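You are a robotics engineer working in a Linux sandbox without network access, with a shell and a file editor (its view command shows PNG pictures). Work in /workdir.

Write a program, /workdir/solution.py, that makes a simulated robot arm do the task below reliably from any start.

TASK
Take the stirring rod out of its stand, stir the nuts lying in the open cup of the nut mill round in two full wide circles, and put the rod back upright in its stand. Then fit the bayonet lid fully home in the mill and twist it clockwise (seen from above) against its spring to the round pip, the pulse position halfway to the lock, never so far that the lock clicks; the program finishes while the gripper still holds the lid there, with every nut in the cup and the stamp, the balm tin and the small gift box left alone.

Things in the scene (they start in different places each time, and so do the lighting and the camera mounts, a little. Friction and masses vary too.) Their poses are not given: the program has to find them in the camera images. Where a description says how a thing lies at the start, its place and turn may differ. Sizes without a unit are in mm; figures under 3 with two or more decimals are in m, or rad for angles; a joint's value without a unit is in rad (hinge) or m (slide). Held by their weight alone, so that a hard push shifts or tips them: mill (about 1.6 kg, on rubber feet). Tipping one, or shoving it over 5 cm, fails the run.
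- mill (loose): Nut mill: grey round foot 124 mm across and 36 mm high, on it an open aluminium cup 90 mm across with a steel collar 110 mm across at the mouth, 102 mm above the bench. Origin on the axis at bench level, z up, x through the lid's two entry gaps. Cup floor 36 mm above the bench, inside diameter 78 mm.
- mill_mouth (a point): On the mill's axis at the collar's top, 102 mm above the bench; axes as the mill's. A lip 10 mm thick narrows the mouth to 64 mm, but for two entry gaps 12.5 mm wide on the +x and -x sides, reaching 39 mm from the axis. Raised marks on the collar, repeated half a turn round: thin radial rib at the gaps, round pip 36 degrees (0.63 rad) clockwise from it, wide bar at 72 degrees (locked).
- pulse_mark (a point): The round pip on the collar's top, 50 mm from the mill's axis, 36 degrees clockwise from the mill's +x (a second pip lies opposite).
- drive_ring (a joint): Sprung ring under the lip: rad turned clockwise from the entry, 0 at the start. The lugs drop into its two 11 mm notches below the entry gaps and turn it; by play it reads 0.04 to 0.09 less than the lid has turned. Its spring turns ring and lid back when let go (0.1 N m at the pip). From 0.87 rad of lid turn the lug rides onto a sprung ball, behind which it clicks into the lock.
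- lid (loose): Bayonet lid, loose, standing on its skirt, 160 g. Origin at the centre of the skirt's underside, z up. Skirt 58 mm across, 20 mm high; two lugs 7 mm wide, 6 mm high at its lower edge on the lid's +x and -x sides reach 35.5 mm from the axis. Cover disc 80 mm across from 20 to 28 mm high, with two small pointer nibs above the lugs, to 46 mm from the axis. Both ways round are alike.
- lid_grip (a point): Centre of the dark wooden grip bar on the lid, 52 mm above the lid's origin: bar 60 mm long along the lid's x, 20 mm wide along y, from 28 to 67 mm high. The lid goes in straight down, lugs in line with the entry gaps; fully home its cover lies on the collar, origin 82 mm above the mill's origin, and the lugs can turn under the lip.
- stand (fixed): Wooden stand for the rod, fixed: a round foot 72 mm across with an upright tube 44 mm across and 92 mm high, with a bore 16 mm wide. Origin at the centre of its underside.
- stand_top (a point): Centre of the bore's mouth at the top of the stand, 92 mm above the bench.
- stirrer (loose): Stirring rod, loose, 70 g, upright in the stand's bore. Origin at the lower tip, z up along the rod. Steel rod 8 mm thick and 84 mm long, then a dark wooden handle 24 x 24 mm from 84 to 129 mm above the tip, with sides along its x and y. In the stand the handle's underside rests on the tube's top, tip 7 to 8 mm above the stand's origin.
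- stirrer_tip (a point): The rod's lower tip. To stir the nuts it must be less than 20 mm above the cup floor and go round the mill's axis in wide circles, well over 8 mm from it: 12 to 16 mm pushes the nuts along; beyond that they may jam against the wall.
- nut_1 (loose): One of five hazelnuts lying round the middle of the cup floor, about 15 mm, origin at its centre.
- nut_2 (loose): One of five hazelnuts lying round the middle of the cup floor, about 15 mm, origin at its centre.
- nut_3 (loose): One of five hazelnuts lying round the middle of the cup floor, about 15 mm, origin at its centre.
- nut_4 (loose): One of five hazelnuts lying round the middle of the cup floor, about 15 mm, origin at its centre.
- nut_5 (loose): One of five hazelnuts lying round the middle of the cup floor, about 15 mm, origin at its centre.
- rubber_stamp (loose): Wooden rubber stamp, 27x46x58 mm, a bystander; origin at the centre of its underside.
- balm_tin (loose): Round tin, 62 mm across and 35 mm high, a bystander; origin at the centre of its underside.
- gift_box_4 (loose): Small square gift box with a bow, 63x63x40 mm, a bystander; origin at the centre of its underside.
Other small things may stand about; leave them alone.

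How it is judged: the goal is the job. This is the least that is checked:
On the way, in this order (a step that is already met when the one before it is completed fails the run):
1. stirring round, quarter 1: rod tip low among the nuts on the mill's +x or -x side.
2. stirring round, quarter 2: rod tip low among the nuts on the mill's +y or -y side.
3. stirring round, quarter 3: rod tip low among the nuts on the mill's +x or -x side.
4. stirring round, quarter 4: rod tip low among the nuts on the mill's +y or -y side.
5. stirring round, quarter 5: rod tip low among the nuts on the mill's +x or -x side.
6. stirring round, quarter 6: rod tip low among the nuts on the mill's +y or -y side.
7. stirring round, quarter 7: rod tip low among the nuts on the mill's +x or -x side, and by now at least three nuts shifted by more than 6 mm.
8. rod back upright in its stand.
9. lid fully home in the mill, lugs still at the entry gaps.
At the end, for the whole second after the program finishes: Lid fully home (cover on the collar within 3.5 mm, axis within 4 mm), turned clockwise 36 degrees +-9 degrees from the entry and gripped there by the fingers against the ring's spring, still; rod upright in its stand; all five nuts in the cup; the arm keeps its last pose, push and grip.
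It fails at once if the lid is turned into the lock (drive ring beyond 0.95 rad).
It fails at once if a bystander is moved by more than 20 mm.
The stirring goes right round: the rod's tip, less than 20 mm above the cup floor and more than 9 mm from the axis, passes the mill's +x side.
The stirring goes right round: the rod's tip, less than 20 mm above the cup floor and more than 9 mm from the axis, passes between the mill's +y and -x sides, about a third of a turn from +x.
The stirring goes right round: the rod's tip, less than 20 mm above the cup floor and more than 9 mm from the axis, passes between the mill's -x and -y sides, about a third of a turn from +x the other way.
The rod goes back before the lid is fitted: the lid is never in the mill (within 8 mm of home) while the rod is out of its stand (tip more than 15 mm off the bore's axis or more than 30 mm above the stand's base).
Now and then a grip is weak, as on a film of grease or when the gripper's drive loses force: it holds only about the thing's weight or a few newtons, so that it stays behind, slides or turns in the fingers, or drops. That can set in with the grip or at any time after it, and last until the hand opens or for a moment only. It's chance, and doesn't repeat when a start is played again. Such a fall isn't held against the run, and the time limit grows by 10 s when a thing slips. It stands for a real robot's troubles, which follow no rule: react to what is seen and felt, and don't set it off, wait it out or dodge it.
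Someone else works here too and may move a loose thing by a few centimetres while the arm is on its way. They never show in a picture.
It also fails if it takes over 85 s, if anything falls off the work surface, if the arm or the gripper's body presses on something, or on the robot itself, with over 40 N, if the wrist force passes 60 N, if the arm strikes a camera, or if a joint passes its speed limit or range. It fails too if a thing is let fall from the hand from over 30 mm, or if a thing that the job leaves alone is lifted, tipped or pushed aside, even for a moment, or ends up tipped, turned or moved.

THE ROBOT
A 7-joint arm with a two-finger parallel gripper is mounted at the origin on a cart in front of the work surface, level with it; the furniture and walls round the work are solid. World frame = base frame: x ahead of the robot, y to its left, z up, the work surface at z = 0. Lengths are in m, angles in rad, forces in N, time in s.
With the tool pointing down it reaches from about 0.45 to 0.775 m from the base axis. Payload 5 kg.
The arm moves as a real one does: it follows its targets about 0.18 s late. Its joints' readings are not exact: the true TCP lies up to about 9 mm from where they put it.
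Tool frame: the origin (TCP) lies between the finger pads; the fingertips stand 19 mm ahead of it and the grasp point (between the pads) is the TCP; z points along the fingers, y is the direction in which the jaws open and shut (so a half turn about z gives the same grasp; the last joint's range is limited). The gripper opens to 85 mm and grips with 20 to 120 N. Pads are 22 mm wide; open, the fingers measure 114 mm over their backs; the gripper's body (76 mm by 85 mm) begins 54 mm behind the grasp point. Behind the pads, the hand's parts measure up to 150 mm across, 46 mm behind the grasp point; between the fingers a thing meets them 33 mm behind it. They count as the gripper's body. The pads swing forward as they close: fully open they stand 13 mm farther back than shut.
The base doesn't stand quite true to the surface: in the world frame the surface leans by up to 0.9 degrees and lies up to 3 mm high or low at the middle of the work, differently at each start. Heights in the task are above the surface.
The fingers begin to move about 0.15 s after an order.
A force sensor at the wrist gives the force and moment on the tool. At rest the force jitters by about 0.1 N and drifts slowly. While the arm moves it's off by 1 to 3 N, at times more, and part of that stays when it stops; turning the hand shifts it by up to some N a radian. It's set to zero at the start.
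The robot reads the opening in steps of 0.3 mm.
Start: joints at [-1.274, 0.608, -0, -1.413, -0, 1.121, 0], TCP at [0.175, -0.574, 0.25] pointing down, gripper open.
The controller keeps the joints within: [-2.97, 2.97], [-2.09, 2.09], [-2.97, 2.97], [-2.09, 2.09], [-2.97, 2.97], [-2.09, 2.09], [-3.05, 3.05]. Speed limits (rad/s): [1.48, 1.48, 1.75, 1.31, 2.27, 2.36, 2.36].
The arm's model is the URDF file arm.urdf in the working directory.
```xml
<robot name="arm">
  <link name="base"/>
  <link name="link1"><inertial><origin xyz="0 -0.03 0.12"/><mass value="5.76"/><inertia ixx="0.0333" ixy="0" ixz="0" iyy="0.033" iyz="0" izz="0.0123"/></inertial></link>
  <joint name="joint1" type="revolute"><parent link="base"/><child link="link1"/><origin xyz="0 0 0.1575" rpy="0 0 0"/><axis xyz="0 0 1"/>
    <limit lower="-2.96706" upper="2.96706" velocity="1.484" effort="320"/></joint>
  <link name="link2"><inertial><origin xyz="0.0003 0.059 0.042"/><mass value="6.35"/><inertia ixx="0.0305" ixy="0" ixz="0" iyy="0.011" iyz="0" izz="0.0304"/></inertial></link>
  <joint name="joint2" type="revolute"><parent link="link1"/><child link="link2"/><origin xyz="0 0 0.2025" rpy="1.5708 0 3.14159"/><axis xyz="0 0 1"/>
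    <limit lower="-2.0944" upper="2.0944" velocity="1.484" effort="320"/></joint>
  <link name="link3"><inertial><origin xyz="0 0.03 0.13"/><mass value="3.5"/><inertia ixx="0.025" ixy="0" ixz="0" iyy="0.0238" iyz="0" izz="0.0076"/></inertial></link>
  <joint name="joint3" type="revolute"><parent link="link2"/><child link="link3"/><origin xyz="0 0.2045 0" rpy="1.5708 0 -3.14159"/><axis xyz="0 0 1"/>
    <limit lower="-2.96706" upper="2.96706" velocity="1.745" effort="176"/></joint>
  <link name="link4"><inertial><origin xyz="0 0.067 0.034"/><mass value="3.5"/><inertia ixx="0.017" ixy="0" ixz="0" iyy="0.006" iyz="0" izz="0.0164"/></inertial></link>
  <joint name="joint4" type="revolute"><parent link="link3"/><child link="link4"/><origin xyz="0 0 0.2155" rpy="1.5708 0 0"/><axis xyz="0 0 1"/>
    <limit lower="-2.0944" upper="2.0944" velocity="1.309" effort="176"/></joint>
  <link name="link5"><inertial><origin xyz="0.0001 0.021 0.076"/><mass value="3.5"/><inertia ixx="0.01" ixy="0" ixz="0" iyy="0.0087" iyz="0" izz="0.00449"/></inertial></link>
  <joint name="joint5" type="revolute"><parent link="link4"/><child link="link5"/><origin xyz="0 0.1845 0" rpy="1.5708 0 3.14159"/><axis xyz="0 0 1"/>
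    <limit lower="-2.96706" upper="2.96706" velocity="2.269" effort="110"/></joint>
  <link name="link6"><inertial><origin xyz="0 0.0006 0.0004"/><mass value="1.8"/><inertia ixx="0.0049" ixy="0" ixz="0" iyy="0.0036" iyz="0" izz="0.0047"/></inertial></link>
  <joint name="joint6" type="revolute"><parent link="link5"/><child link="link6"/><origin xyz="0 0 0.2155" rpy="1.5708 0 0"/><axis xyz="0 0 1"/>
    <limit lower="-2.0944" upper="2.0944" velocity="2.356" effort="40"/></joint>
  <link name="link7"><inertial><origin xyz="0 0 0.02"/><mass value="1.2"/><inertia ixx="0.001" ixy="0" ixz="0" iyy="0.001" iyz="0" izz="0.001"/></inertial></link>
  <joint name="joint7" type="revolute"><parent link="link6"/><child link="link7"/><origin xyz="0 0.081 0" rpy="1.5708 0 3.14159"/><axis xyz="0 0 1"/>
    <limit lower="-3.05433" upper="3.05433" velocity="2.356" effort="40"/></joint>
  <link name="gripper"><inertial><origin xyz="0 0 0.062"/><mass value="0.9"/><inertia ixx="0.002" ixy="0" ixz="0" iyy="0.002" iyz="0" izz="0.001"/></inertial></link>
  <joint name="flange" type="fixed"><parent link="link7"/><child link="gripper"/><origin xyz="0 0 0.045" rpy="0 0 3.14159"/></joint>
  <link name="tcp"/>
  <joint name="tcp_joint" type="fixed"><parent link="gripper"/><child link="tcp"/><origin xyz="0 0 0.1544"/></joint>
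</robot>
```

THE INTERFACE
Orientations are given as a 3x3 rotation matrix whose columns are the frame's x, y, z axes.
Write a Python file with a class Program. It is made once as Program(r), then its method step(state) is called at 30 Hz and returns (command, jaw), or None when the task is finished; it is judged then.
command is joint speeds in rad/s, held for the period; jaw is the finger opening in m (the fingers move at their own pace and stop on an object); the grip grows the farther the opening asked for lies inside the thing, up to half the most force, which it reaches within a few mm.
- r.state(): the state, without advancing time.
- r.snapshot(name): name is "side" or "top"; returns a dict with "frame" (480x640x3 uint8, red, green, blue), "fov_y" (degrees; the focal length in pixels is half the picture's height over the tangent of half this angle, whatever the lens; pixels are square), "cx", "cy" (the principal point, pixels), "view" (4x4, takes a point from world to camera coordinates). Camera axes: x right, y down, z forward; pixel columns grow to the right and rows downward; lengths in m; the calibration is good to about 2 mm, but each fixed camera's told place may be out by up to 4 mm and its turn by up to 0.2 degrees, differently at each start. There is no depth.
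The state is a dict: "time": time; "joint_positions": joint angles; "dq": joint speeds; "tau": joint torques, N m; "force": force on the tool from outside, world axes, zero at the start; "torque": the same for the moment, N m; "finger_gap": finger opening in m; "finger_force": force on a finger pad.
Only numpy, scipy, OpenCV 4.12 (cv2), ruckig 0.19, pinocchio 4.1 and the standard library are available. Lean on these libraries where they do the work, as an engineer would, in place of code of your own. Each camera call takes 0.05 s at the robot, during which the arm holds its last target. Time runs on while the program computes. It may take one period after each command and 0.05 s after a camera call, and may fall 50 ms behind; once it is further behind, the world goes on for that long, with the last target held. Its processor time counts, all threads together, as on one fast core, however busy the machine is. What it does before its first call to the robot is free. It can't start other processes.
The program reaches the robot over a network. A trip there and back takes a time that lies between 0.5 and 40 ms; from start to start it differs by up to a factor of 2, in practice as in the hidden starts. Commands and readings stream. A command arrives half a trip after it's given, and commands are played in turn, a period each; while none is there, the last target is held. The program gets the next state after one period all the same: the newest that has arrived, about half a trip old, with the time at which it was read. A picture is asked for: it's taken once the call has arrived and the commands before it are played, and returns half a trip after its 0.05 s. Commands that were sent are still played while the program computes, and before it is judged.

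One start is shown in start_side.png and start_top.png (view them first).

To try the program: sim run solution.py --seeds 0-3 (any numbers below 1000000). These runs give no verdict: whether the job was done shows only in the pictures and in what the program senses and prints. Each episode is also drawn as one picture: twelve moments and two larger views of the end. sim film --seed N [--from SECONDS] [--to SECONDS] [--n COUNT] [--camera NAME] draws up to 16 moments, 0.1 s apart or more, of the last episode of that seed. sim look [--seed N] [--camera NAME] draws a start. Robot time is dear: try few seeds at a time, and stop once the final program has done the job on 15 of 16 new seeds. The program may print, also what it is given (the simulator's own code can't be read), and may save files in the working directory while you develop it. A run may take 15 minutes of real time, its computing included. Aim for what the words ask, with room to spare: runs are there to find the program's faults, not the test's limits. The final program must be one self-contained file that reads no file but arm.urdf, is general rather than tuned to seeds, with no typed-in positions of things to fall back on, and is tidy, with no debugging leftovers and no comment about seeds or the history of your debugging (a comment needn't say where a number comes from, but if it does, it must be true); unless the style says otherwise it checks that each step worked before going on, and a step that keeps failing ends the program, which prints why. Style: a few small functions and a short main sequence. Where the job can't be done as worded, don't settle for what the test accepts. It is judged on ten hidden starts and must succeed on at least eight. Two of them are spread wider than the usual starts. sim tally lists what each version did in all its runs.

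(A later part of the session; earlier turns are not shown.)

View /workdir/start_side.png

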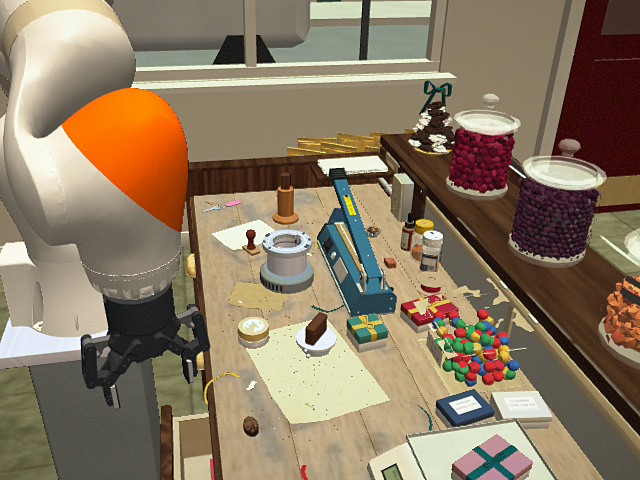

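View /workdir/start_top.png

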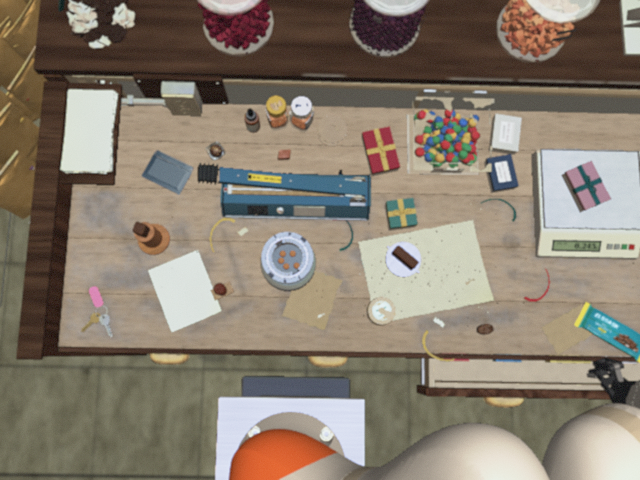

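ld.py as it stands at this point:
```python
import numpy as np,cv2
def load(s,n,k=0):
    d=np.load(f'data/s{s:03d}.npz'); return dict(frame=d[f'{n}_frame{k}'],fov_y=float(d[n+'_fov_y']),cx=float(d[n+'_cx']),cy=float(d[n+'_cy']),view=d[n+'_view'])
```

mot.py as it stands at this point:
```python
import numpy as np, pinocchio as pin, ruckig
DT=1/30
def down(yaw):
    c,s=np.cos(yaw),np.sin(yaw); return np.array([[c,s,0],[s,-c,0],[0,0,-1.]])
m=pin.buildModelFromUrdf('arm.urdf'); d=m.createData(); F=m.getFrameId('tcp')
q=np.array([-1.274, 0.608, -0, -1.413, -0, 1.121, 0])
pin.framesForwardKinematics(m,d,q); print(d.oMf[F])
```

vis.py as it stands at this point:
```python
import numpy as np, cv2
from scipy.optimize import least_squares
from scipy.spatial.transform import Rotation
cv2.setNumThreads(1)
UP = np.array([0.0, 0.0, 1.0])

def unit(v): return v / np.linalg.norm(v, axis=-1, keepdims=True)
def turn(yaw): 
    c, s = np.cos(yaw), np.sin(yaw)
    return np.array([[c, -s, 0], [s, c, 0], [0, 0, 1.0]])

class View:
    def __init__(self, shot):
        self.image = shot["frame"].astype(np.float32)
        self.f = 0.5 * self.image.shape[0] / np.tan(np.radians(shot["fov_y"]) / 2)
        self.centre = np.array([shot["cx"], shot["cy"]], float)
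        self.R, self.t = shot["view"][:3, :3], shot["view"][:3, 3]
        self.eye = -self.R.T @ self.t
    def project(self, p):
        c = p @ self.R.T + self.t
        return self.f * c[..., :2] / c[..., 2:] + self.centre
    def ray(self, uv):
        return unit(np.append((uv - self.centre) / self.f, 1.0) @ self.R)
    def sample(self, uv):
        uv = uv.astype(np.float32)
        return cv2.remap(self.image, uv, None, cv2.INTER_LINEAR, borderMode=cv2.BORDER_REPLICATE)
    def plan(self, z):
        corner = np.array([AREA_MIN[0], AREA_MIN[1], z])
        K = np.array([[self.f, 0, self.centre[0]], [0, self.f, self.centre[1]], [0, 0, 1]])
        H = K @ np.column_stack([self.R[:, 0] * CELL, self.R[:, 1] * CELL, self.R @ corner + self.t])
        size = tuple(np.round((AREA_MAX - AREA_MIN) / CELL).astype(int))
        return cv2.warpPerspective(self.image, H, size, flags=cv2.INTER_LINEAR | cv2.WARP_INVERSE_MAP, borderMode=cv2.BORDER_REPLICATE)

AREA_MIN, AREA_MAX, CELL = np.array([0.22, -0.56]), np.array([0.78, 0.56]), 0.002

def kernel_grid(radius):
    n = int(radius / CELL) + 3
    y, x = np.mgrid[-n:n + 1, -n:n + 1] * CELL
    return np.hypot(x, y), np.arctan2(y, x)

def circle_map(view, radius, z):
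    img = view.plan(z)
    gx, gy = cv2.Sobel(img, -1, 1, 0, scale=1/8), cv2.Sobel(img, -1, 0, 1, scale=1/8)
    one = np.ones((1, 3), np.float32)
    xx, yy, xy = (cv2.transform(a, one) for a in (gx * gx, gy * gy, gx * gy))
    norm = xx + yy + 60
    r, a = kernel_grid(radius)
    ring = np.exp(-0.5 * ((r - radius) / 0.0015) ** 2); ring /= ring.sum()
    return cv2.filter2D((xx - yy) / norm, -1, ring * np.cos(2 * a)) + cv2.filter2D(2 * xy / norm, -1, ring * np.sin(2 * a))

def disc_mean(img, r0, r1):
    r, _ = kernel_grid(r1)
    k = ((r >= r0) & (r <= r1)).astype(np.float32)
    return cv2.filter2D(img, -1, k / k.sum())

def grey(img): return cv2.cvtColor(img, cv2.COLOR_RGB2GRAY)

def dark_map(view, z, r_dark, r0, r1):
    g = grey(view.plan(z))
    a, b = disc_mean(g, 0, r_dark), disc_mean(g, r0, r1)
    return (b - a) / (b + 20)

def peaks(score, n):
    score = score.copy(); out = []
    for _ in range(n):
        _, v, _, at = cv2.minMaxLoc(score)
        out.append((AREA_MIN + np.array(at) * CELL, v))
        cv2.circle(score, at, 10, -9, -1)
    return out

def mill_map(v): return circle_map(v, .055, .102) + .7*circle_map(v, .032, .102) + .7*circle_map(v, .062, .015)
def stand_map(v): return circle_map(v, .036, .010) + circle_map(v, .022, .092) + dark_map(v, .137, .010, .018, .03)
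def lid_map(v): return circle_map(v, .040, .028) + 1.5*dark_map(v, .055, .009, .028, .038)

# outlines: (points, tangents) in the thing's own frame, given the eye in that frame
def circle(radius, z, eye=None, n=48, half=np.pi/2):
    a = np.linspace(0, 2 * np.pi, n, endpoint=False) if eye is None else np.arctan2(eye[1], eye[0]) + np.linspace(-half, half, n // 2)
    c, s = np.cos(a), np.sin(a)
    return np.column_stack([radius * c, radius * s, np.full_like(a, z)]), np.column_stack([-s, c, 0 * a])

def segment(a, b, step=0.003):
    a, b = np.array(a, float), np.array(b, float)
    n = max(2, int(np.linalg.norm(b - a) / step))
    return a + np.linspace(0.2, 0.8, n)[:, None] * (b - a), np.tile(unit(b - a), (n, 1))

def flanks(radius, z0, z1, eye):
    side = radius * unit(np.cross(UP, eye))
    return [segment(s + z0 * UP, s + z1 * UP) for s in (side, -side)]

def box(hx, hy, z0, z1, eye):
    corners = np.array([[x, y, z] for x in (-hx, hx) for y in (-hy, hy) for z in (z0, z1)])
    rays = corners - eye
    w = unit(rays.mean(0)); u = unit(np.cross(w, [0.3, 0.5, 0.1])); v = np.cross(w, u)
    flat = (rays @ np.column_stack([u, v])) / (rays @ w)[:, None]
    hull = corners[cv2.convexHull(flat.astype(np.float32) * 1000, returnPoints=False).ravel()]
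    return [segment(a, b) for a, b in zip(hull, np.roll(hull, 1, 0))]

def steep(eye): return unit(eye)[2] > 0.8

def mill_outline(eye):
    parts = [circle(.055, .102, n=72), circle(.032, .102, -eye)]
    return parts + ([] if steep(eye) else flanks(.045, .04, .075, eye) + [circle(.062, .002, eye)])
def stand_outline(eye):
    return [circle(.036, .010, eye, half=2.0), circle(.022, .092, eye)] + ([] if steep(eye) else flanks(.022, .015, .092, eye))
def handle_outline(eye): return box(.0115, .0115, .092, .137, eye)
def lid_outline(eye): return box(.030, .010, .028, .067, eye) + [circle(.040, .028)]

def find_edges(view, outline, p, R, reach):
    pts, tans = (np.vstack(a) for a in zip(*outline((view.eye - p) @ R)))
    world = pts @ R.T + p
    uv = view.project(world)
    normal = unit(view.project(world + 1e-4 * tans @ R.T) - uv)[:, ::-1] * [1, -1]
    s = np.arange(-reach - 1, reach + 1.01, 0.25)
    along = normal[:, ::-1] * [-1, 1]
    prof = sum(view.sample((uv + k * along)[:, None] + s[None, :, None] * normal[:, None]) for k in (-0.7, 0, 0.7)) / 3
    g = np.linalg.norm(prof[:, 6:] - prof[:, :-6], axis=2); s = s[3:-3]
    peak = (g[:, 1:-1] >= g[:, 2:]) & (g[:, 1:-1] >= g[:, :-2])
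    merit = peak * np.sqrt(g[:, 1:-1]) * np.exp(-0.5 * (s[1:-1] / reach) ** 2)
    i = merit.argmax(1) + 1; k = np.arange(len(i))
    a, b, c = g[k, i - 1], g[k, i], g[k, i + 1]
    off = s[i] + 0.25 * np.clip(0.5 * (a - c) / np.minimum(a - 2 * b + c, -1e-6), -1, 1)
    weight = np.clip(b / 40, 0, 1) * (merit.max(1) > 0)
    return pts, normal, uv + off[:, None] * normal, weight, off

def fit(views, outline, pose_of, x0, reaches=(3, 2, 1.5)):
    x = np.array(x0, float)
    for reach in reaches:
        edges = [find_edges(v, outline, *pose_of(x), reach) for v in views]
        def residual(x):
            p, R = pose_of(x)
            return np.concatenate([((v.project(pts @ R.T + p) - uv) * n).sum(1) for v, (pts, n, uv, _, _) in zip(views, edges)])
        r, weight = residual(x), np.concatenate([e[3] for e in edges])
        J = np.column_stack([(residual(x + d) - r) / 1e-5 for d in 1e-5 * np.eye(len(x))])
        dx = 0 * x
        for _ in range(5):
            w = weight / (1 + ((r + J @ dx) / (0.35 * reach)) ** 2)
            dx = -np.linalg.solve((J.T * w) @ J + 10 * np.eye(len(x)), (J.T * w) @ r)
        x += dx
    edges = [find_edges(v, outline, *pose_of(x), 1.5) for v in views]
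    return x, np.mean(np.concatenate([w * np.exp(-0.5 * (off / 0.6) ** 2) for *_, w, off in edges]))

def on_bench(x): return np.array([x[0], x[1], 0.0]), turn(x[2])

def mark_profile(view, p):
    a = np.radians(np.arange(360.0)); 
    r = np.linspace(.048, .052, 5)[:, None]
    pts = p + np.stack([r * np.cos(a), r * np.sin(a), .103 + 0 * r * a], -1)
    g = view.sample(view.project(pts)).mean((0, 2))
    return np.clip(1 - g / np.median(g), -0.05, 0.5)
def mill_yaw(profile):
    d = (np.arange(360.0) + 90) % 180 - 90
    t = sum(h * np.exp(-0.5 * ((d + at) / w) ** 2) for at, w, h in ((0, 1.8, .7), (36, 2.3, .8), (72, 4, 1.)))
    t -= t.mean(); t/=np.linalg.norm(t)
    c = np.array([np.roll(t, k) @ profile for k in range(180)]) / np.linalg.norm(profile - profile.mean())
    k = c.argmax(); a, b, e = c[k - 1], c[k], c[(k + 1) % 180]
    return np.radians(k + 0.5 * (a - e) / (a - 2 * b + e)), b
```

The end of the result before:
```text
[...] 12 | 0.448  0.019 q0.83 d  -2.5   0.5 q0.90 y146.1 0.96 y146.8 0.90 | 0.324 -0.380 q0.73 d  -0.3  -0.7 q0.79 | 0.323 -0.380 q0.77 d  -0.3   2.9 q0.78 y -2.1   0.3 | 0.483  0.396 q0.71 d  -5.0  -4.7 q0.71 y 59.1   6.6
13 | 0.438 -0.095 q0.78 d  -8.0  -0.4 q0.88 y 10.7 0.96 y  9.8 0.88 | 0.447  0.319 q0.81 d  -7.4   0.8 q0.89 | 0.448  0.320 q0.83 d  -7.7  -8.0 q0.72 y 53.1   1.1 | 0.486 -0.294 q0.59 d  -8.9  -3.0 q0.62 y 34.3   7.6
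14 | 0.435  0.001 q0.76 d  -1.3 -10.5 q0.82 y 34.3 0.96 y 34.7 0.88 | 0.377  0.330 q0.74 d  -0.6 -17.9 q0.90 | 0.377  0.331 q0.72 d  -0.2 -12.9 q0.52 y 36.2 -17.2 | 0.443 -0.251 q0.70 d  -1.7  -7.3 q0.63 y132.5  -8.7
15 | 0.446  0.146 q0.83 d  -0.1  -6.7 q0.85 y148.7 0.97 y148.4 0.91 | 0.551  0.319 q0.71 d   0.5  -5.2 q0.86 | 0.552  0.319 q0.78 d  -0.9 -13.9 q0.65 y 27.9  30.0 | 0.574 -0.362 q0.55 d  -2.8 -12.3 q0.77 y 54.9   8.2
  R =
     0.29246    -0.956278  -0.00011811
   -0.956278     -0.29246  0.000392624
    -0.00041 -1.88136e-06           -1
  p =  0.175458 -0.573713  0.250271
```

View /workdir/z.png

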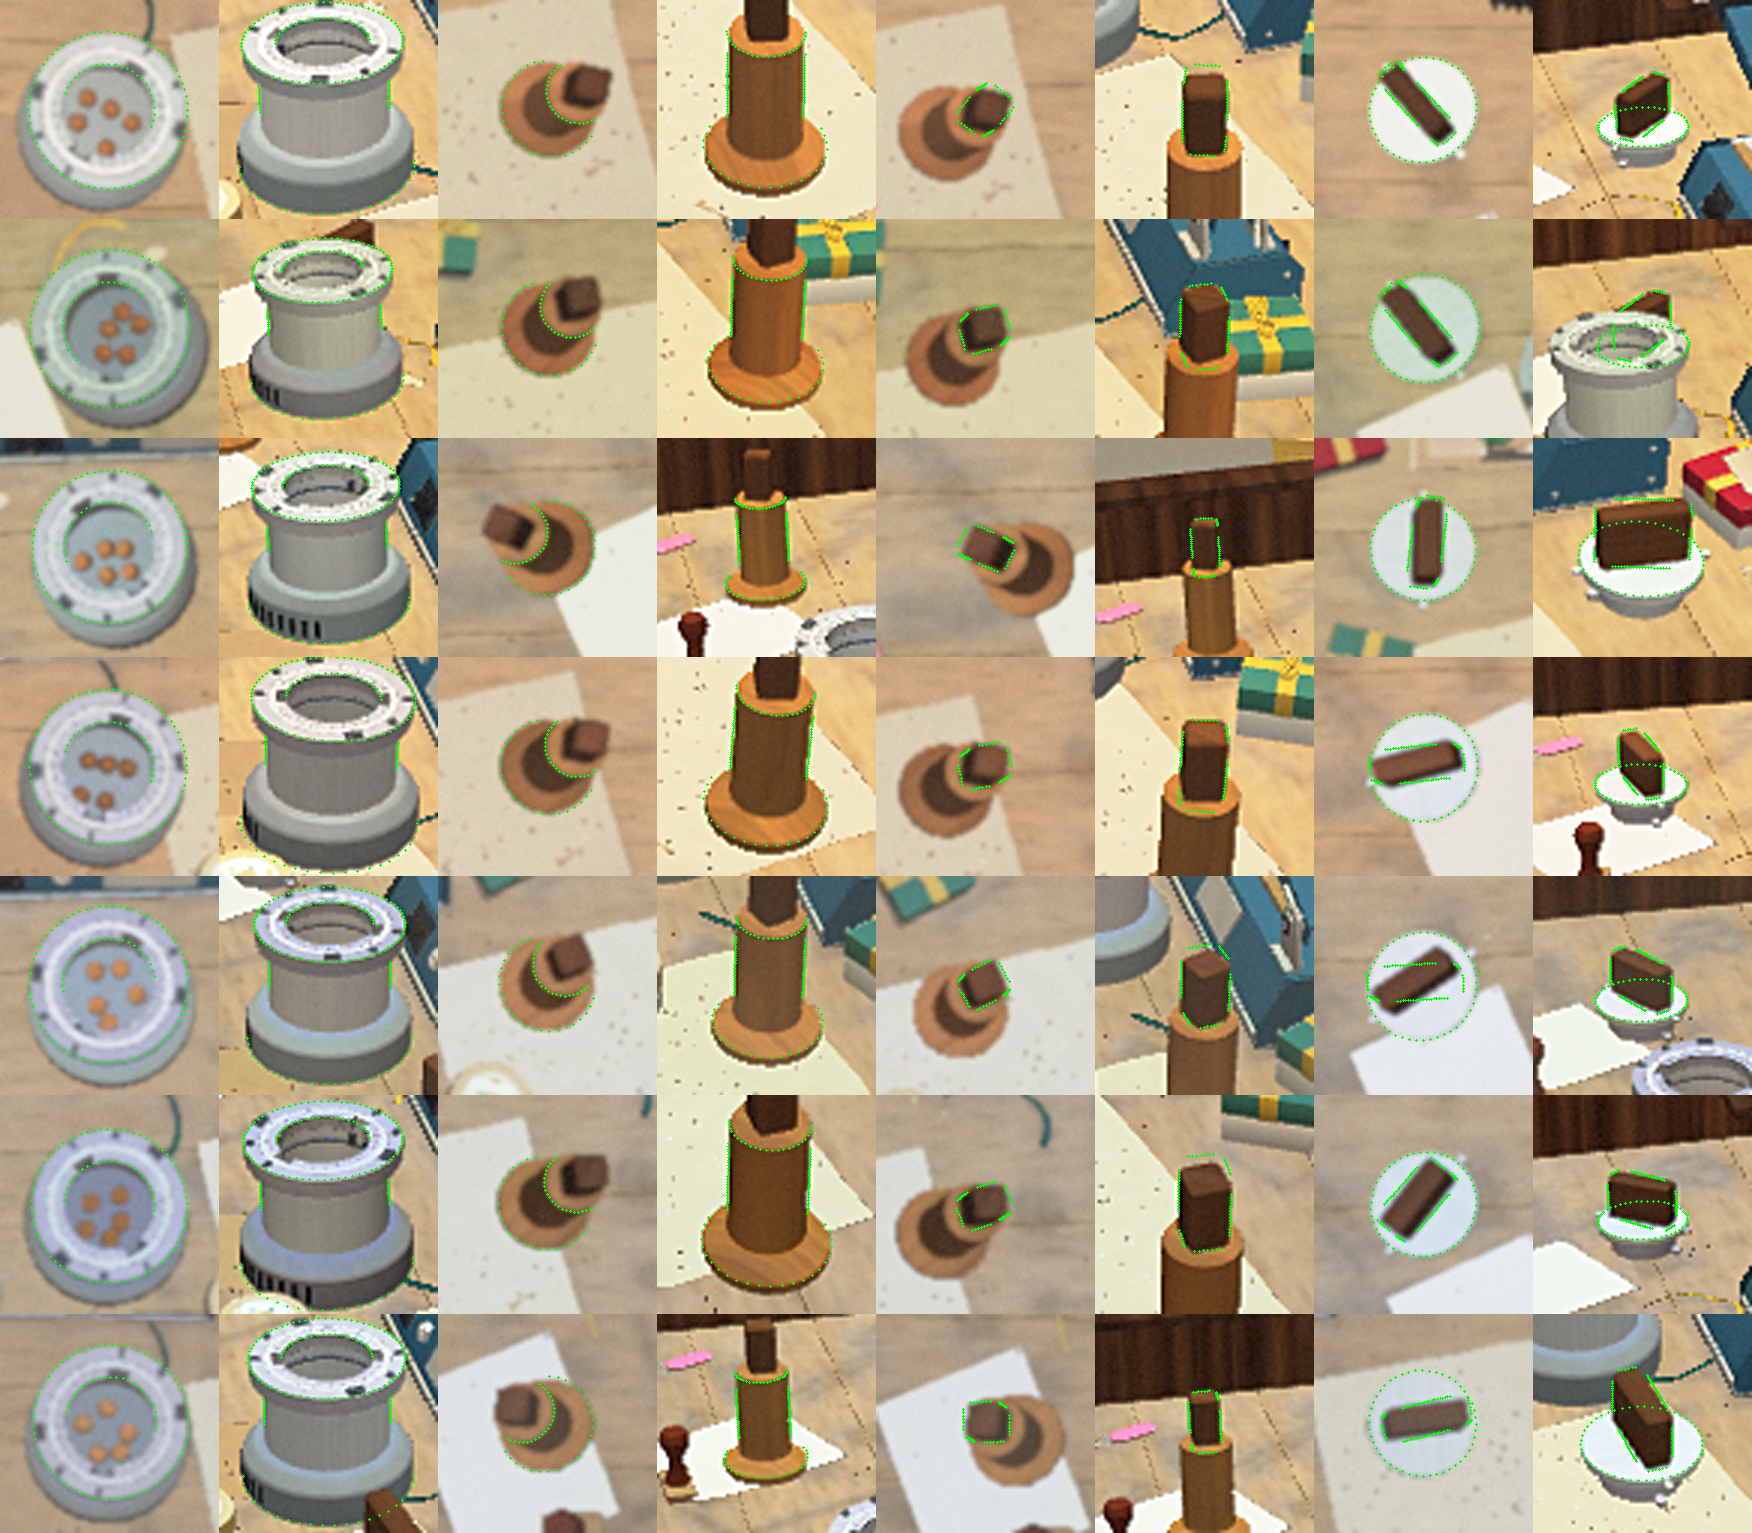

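```bash
cd /workdir; cat > t3.py <<'E'
from vis import *; from ld import *
import itertools
def rbox(hx,hy,z0,z1,c,eye):
    P=[]
    for sx,sy in itertools.product((-1,1),repeat=2):
        P+=[[sx*(hx-c),sy*hy,z0],[sx*hx,sy*(hy-c),z0],[sx*(hx-c),sy*hy,z1-c],[sx*hx,sy*(hy-c),z1-c],[sx*(hx-c),sy*(hy-c),z1]]
    corners=np.array(P); rays=corners-eye
    w = unit(rays.mean(0)); u = unit(np.cross(w, [0.3, 0.5, 0.1])); v = np.cross(w, u)
    flat = (rays @ np.column_stack([u, v])) / (rays @ w)[:, None]
    hull = corners[cv2.convexHull(flat.astype(np.float32) * 1000, returnPoints=False).ravel()]
    return [segment(a, b) for a, b in zip(hull, np.roll(hull, 1, 0)) if np.linalg.norm(a-b)>.008]
V=[(View(load(s,'top')),View(load(s,'side'))) for s in (0,2,3,5,6,7,8,13)]
L=[peaks(lid_map(T),1)[0][0] for T,S in V]; H=[peaks(stand_map(T),1)[0][0] for T,S in V]
for name,C,dims,ny in (('lid',L,[(.030-e,.010-e,.028,.067-e,c) for e in (0,.0007,.0014) for c in (0.001,.003,.005)],8),('h',H,[(.012-e,.012-e,.092,.137-e,c) for e in (0,.0007,.0014) for c in (0.001,.003,.005)],4)):
  for d in dims:
    o=lambda eye:rbox(*d,eye); Q=[]
    for (T,S),p in zip(V,C):
        x,q=max((fit([T],o,on_bench,[*p,y]) for y in np.arange(ny)*np.pi/8),key=lambda a:a[1])
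        xs,qs=max((fit([S],o,on_bench,x+[a,b,0],(4,3,2,1.5)) for a in (-.005,.005) for b in (-.01,0,.01)),key=lambda a:a[1])
        Q.append((q,qs,np.degrees(x[2]),np.degrees(xs[2]-x[2])))
    Q=np.array(Q); print(name,np.round(d,4),Q[:,:2].mean(0).round(2),Q[:,2].round(),Q[:,3].round())
E
python t3.py
```

```text
lid [0.03  0.01  0.028 0.067 0.001] [0.68 0.79] [ 43. 171.  98. 146. 103.  74.  89.  34.] [  2. -11.   3.  -9.  -8.   5. -10.   6.]
lid [0.03  0.01  0.028 0.067 0.003] [0.77 0.9 ] [ 43. 174. 102. 146.  99.  77.  84.  35.] [-2.  7.  1. -3. -2.  2. -5.  1.]
lid [0.03  0.01  0.028 0.067 0.005] [0.82 0.95] [ 43.  -4. 106. 142.  97.  80.  80.  37.] [-5.  1. -2.  5.  3. -1. -0. -5.]
lid [0.0293 0.0093 0.028  0.0663 0.001 ] [0.89 0.92] [ 42. 174. 102. 142. 100.  77.  84.  36.] [ 0.  4.  1.  0. -2.  3. -4.  1.]
lid [0.0293 0.0093 0.028  0.0663 0.003 ] [0.94 0.95] [ 42. 176. 106. 143.  97.  80.  80.  36.] [-3. -0. -1.  4.  3.  0.  1. -3.]
lid [0.0293 0.0093 0.028  0.0663 0.005 ] [0.93 0.87] [ 41. 178. 108. 143.  94.  82.  76.  37.] [-8. -6. -1. 10.  8. -1.  5. -4.]
lid [0.0286 0.0086 0.028  0.0656 0.001 ] [0.96 0.91] [ 40.  -4. 105. 143.  98.  80.  80.  36.] [-1.  0.  0.  4.  2.  2.  2. -2.]
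lid [0.0286 0.0086 0.028  0.0656 0.003 ] [0.91 0.81] [ 40.  -1. 108. 143.  94.  82.  78.  37.] [-5. -5. -0.  8.  9.  0.  5. -8.]
lid [0.0286 0.0086 0.028  0.0656 0.005 ] [0.82 0.7 ] [ 40.   1. 114. 143.  92.  84.  74.  35.] [-10. -11.  -3.  12.  15.  -1.  -1. -13.]
h [0.012 0.012 0.092 0.137 0.001] [0.73 0.76] [48. 65. 13. 21. 78. 15. 72. 55.] [ 22.  19. -37. -29.   0. -15.   6.   1.]
h [0.012 0.012 0.092 0.137 0.003] [0.79 0.75] [  4. -26.  -1.  11.  34.   9.  94.  51.] [-25. -48. -14. -17.  44.  -6.  -5.  -6.]
h [0.012 0.012 0.092 0.137 0.005] [0.74 0.78] [ 59. -23.   5.   4.  23.   7.  22.  47.] [  9.  23. -17.  -1. -24.  32. -19.   3.]
h [0.0113 0.0113 0.092  0.1363 0.001 ] [0.82 0.76] [-5. 67. -3. 10.  4.  7.  5. 49.] [ -6. -49.  -8. -14.  -3.  -1.  -2.  -5.]
h [0.0113 0.0113 0.092  0.1363 0.003 ] [0.83 0.79] [ 77. -19.  79.  -2.  19.   4.   9.  43.] [  5.  10.   3.   7. -13.  22.  -1.   2.]
h [0.0113 0.0113 0.092  0.1363 0.005 ] [0.69 0.81] [ 77. -14.  -5.  -3.   0.  -1.   3.  39.] [  8. -49.   2.   8. -45.  16.  13.  13.]
h [0.0106 0.0106 0.092  0.1356 0.001 ] [0.81 0.82] [77. 73. 79. -2.  4. -2.  5. 41.] [ 8.  8.  6.  8.  4. 17.  5. -0.]
h [0.0106 0.0106 0.092  0.1356 0.003 ] [0.68 0.82] [-13. -11. -10.  88.  90.  56.   7.  34.] [ 12.   2.  11.  14.  16. -31.  14.  13.]
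h [0.0106 0.0106 0.092  0.1356 0.005 ] [0.64 0.7 ] [-41.  -5. -27.  65.  -4.  12. 115.  29.] [  0.  -6. -19. -62.  24. -17.  -1.  -6.]
```

```bash
cd /workdir; python - <<'E'
s=open('vis.py').read()
a=s.index('def box('); b=s.index('    rays = corners')
s=s[:a]+'''def box(hx, hy, z0, z1, eye):
    c = 0.002
    hx, hy, z1 = hx - 0.001, hy - 0.001, z1 - 0.001
    quarter = np.array([[hx - c, hy, z0], [hx, hy - c, z0], [hx - c, hy, z1 - c], [hx, hy - c, z1 - c], [hx - c, hy - c, z1]])
    corners = np.vstack([quarter * [sx, sy, 1] for sx in (-1, 1) for sy in (-1, 1)])
'''+s[b:]
s=s.replace("np.roll(hull, 1, 0))]","np.roll(hull, 1, 0)) if np.linalg.norm(a - b) > 0.008]").replace("box(.0115, .0115,","box(.012, .012,")
open('vis.py','w').write(s)
E
cat > mot.py <<'E'
import pinocchio as pin, ruckig
DT=1/30
SPEED_LIMIT = np.array([1.48, 1.48, 1.75, 1.31, 2.27, 2.36, 2.36])
JOINT_LIMIT = np.array([2.97, 2.09, 2.97, 2.09, 2.97, 2.09, 3.05]) - 0.012
def tool_axes(yaw, pitch=0.0):
    return turn(yaw) @ np.diag([1.0, -1.0, -1.0]) @ Rotation.from_rotvec([0, pitch, 0]).as_matrix()
class Arm:
    def __init__(self):
        self.model = pin.buildModelFromUrdf("arm.urdf"); self.data = self.model.createData(); self.frame = self.model.getFrameId("tcp")
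        self.jaw=0.085; self.swivel=0.0
    def start(self, state):
        self.q = state["joint_positions"].copy()
        self.p, R = self.fk(self.q); self.yaw = np.arctan2(R[1,0],R[0,0]); self.pitch=0.0
        self.sense(state)
    def fk(self, q):
        pin.framesForwardKinematics(self.model, self.data, q); T = self.data.oMf[self.frame]
        return T.translation.copy(), T.rotation.copy()
    def sense(self, state):
        self.state = state; self.tcp, self.R = self.fk(state["joint_positions"]); self.force = state["force"]
    def ik(self, p, R, q):
        q = q.copy(); W = np.array([1, 1, 1, .03, .03, .03])
        for _ in range(3):
            p0, R0 = self.fk(q)
            J = pin.computeFrameJacobian(self.model, self.data, q, self.frame, pin.LOCAL_WORLD_ALIGNED)
            A = np.vstack([J * W[:, None], 0.01*np.eye(7)[2]]); e = np.append(W * np.concatenate([p - p0, pin.log3(R @ R0.T)]), 0.01*(self.swivel - q[2]))
            q += lsq_linear(np.vstack([A, 1e-3*np.eye(7)]), np.append(e, np.zeros(7)), (-JOINT_LIMIT - q, JOINT_LIMIT - q), method="bvls").x
        return q
    def tick(self):
        dq = (self.ik(self.p, tool_axes(self.yaw, self.pitch), self.q) - self.q) / DT
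        dq /= max(1.0, np.max(np.abs(dq) / (0.85 * SPEED_LIMIT)))
        self.q = self.q + dq * DT
        return dq, self.jaw
    def wait(self, t):
        for _ in range(round(t / DT)): yield self.tick()
    def move(self, p, yaw=None, speed=0.5):
        yaw = self.yaw if yaw is None else yaw
        polar = lambda p, yaw: np.array([np.hypot(p[0], p[1]), np.arctan2(p[1], p[0]), p[2], yaw - np.arctan2(p[1], p[0])])
        otg, i, o = ruckig.Ruckig(4, DT), ruckig.InputParameter(4), ruckig.OutputParameter(4)
        i.current_position, i.target_position = polar(self.p, self.yaw), polar(p, yaw)
        i.max_velocity = [min(speed,.3), speed / 0.5, min(speed,.35), 1.7]; i.max_acceleration = [1.2, 2.4, 1.2, 5]; i.max_jerk = [8, 16, 8, 40]
        i.synchronization = ruckig.Synchronization.Phase
        while True:
            res = otg.update(i, o); o.pass_to_input(i)
            r, a, z, w = o.new_position
            self.p, self.yaw = np.array([r * np.cos(a), r * np.sin(a), z]), w + a
            yield self.tick()
            if res != ruckig.Result.Working: return
E
cat > e1.py <<'E'
from scipy.optimize import lsq_linear
import pickle
class Program:
    def __init__(s,r):
        s.r=r; s.a=Arm(); s.a.start(r.state()); s.g=s.main(); s.log=[]; s.shots=[]
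    def shot(s,tag):
        yield from s.a.wait(.6)
        s.shots.append((tag,s.r.snapshot('top'),s.r.snapshot('side'),s.a.state))
    def main(s):
        a=s.a
        yield from s.shot('bg')
        T=View(s.shots[0][1])
        st=peaks(stand_map(T),1)[0][0]; mi=peaks(mill_map(T),1)[0][0]; li=peaks(lid_map(T),1)[0][0]
        a.jaw=0.05
        yield from a.move([*st,.19],0.); yield from s.shot('st')
        yield from a.move([*st,.19],-1.57); yield from s.shot('st90')
        a.jaw=0.0
        yield from a.wait(.4);yield from s.shot('st90c')
        yield from a.move([*st,.175],0); yield from s.shot('st0c')
        f0=a.force.copy()
        while a.force[2]-f0[2]<3 and a.p[2]>.135:
            a.p=a.p-UP*.01*DT; yield a.tick()
        yield from a.wait(.5)
        yield from a.move([*st,.2],0)
        for k in range(30):
            a.swivel-=.6/30; yield a.tick()
        a.jaw=.05
        yield from s.shot('stsw')
        for k in range(30):
            a.swivel+=.6/30; yield a.tick()
        yield from a.move([*mi,.2],0); yield from s.shot('mi')
        yield from a.move([*li,.2],0); yield from a.move([*li,.12],0); yield from s.shot('li')
        for k in range(30):
            a.swivel+=.6/30; yield a.tick()
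        yield from s.shot('lisw')
        pickle.dump((s.log,s.shots),open('e1.pk','wb'))
    def step(s,st):
        s.a.sense(st); s.log.append((st,s.a.p.copy(),s.a.tcp,s.a.q.copy(),s.a.jaw)); return next(s.g,None)
E
cat vis.py mot.py e1.py > x.py; time sim run x.py --seeds 0
cat > v1.py <<'E'
import pickle,numpy as np,cv2
from vis import *
log,shots=pickle.load(open('e1.pk','rb'))
from mot import *
a=Arm()
R=[]
for k in (1,2):
  row=[]
  for sh in shots[1:]:
    v=View(sh[k]); p=a.fk(sh[3]['joint_positions'])[0]; c=v.project(p+[0,0,.02]); 
    row.append(cv2.resize(cv2.getRectSubPix(sh[k]['frame'],(150,150),tuple(np.round(c)+.5)),None,fx=3,fy=3,interpolation=cv2.INTER_CUBIC)[...,::-1])
  R+=[np.hstack(row[:4]),np.hstack(row[4:])]
cv2.imwrite('z.png',np.vstack(R))
for st,p,t,q,j in log:
    if 0.14<t[2]<.162 and t[1]<-.2: print(round(st['time'],3),(p*1e3).round(2),(t*1e3).round(2),st['force'].round(1),st['torque'].round(2))
E
sed -i '1i from vis import *' mot.py; python v1.py; python -c "import matplotlib"
```

View /workdir/z.png

```text
seed 0: ran (21.11 s, 0.13 s of it while the program computed)
  peaks (forces smoothed over 0.04 s; joint_speed as a share of its limit): {'wrist_N': 47.51, 'joint_speed': 0.72}
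seed 0 drawn, picture: /workdir/pics/film_17_0.png
1 run
9.542 [ 458. -360.  160.] [ 457.99 -360.01  161.7 ] [-0.4 -0.3 -0.4] [-0.02  0.02  0.  ]
9.575 [ 458.   -360.    159.67] [ 458.   -359.99  161.37] [-0.5 -0.3 -0.1] [-0.01  0.01  0.  ]
9.608 [ 458.   -360.    159.33] [ 457.96 -360.02  161.05] [-0.3 -0.5  0.4] [-0.02  0.01 -0.  ]
9.642 [ 458. -360.  159.] [ 457.96 -359.99  160.7 ] [-0.2 -0.7  0.1] [-0.01  0.02 -0.  ]
9.675 [ 458.   -360.    158.67] [ 457.97 -360.    160.36] [-0.6 -0.7  0.3] [-0.    0.02  0.01]
9.708 [ 458.   -360.    158.33] [ 458.   -359.99  160.05] [-0.7 -0.4 -0.2] [-0.02  0.   -0.01]
9.742 [ 458. -360.  158.] [ 457.98 -360.01  159.71] [-0.9 -0.4 -0. ] [0.01 0.01 0.01]
9.775 [ 458.   -360.    157.67] [ 457.95 -360.01  159.36] [-0.7 -0.4  0.1] [-0.01  0.02  0.01]
9.808 [ 458.   -360.    157.33] [ 457.95 -360.03  159.02] [-0.7 -0.6  0.1] [-0.02  0.    0.01]
9.842 [ 458. -360.  157.] [ 457.95 -360.    158.72] [-0.5 -0.4  0.4] [-0.02  0.02  0.  ]
9.875 [ 458.   -360.    156.67] [ 457.97 -359.98  158.35] [-0.7 -0.2  0.1] [ 0.    0.04 -0.01]
9.908 [ 458.   -360.    156.33] [ 457.96 -360.01  158.03] [-0.8 -0.3  0.1] [-0.    0.02  0.01]
9.942 [ 458. -360.  156.] [ 458.01 -360.01  157.74] [-1.1  1.  10.9] [0.29 0.11 0.01]
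9.975 [ 458. -360.  156.] [ 458.07 -360.    157.6 ] [-3.5  2.5 20.6] [ 0.64  0.61 -0.  ]
10.008 [ 458. -360.  156.] [ 458.14 -360.05  157.52] [-4.9  3.8 28.1] [ 0.94  0.96 -0.01]
10.042 [ 458. -360.  156.] [ 458.18 -360.08  157.46] [-6.1  4.9 33.9] [1.17 1.22 0.  ]
10.075 [ 458. -360.  156.] [ 458.22 -360.08  157.45] [-6.9  5.6 37.9] [ 1.35  1.43 -0.01]
10.108 [ 458. -360.  156.] [ 458.25 -360.13  157.43] [-7.4  6.2 40.6] [1.47 1.56 0.01]
10.142 [ 458. -360.  156.] [ 458.26 -360.13  157.39] [-7.8  6.6 42.4] [ 1.54  1.64 -0.01]
10.175 [ 458. -360.  156.] [ 458.3  -360.09  157.37] [-7.9  6.8 43.7] [ 1.6   1.71 -0.03]
10.208 [ 458. -360.  156.] [ 458.3  -360.13  157.38] [-8.2  7.  44.5] [ 1.64  1.76 -0.03]
10.242 [ 458. -360.  156.] [ 458.28 -360.14  157.33] [-8.3  7.  45.4] [ 1.66  1.81 -0.  ]
10.275 [ 458. -360.  156.] [ 458.32 -360.12  157.34] [-8.4  7.  45.7] [1.69 1.81 0.  ]
10.308 [ 458. -360.  156.] [ 458.31 -360.13  157.35] [-8.5  7.  45.8] [ 1.71  1.83 -0.01]
10.342 [ 458. -360.  156.] [ 458.29 -360.12  157.34] [-8.5  7.2 46.1] [ 1.72  1.84 -0.02]
10.375 [ 458. -360.  156.] [ 458.29 -360.14  157.35] [-8.4  7.3 46.4] [1.73 1.85 0.  ]
10.408 [ 458. -360.  156.] [ 458.31 -360.14  157.35] [-8.7  7.3 46.4] [ 1.72  1.85 -0.01]
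10.442 [ 458. -360.  156.] [ 458.33 -360.14  157.35] [-8.6  7.4 46.6] [ 1.74  1.87 -0.02]
10.475 [ 458.   -360.    156.05] [ 458.28 -360.13  157.33] [-8.5  7.1 46.6] [ 1.73  1.86 -0.01]
10.508 [ 458.  -360.   156.4] [ 458.32 -360.14  157.34] [-8.5  7.4 46.5] [ 1.74  1.87 -0.01]
10.542 [ 458.   -360.    157.33] [ 458.3  -360.12  157.35] [-8.3  7.2 45.5] [ 1.72  1.81 -0.02]
10.575 [ 458.   -360.    159.16] [ 458.3  -360.13  157.4 ] [-8.   6.6 41.4] [ 1.6   1.69 -0.  ]
10.608 [ 458.   -360.    162.12] [ 458.25 -360.09  157.53] [-6.1  4.8 29.9] [ 1.21  1.28 -0.01]
10.642 [ 458.   -360.    166.09] [ 458.2  -360.1   157.81] [-0.9 -0.7  5.6] [0.07 0.14 0.  ]
10.675 [ 458.   -360.    170.78] [ 458.07 -360.06  158.37] [-0.6 -0.5 -1. ] [0.01 0.03 0.03]
10.708 [ 458.   -360.    175.88] [ 457.91 -359.97  159.79] [-0.6 -0.7 -1. ] [-0.    0.02 -0.  ]

real	0m44.965s
user	0m0.026s
sys	0m0.004s
Traceback (most recent call last):
  File "<string>", line 1, in <module>
    import matplotlib
ModuleNotFoundError: No module named 'matplotlib'
```

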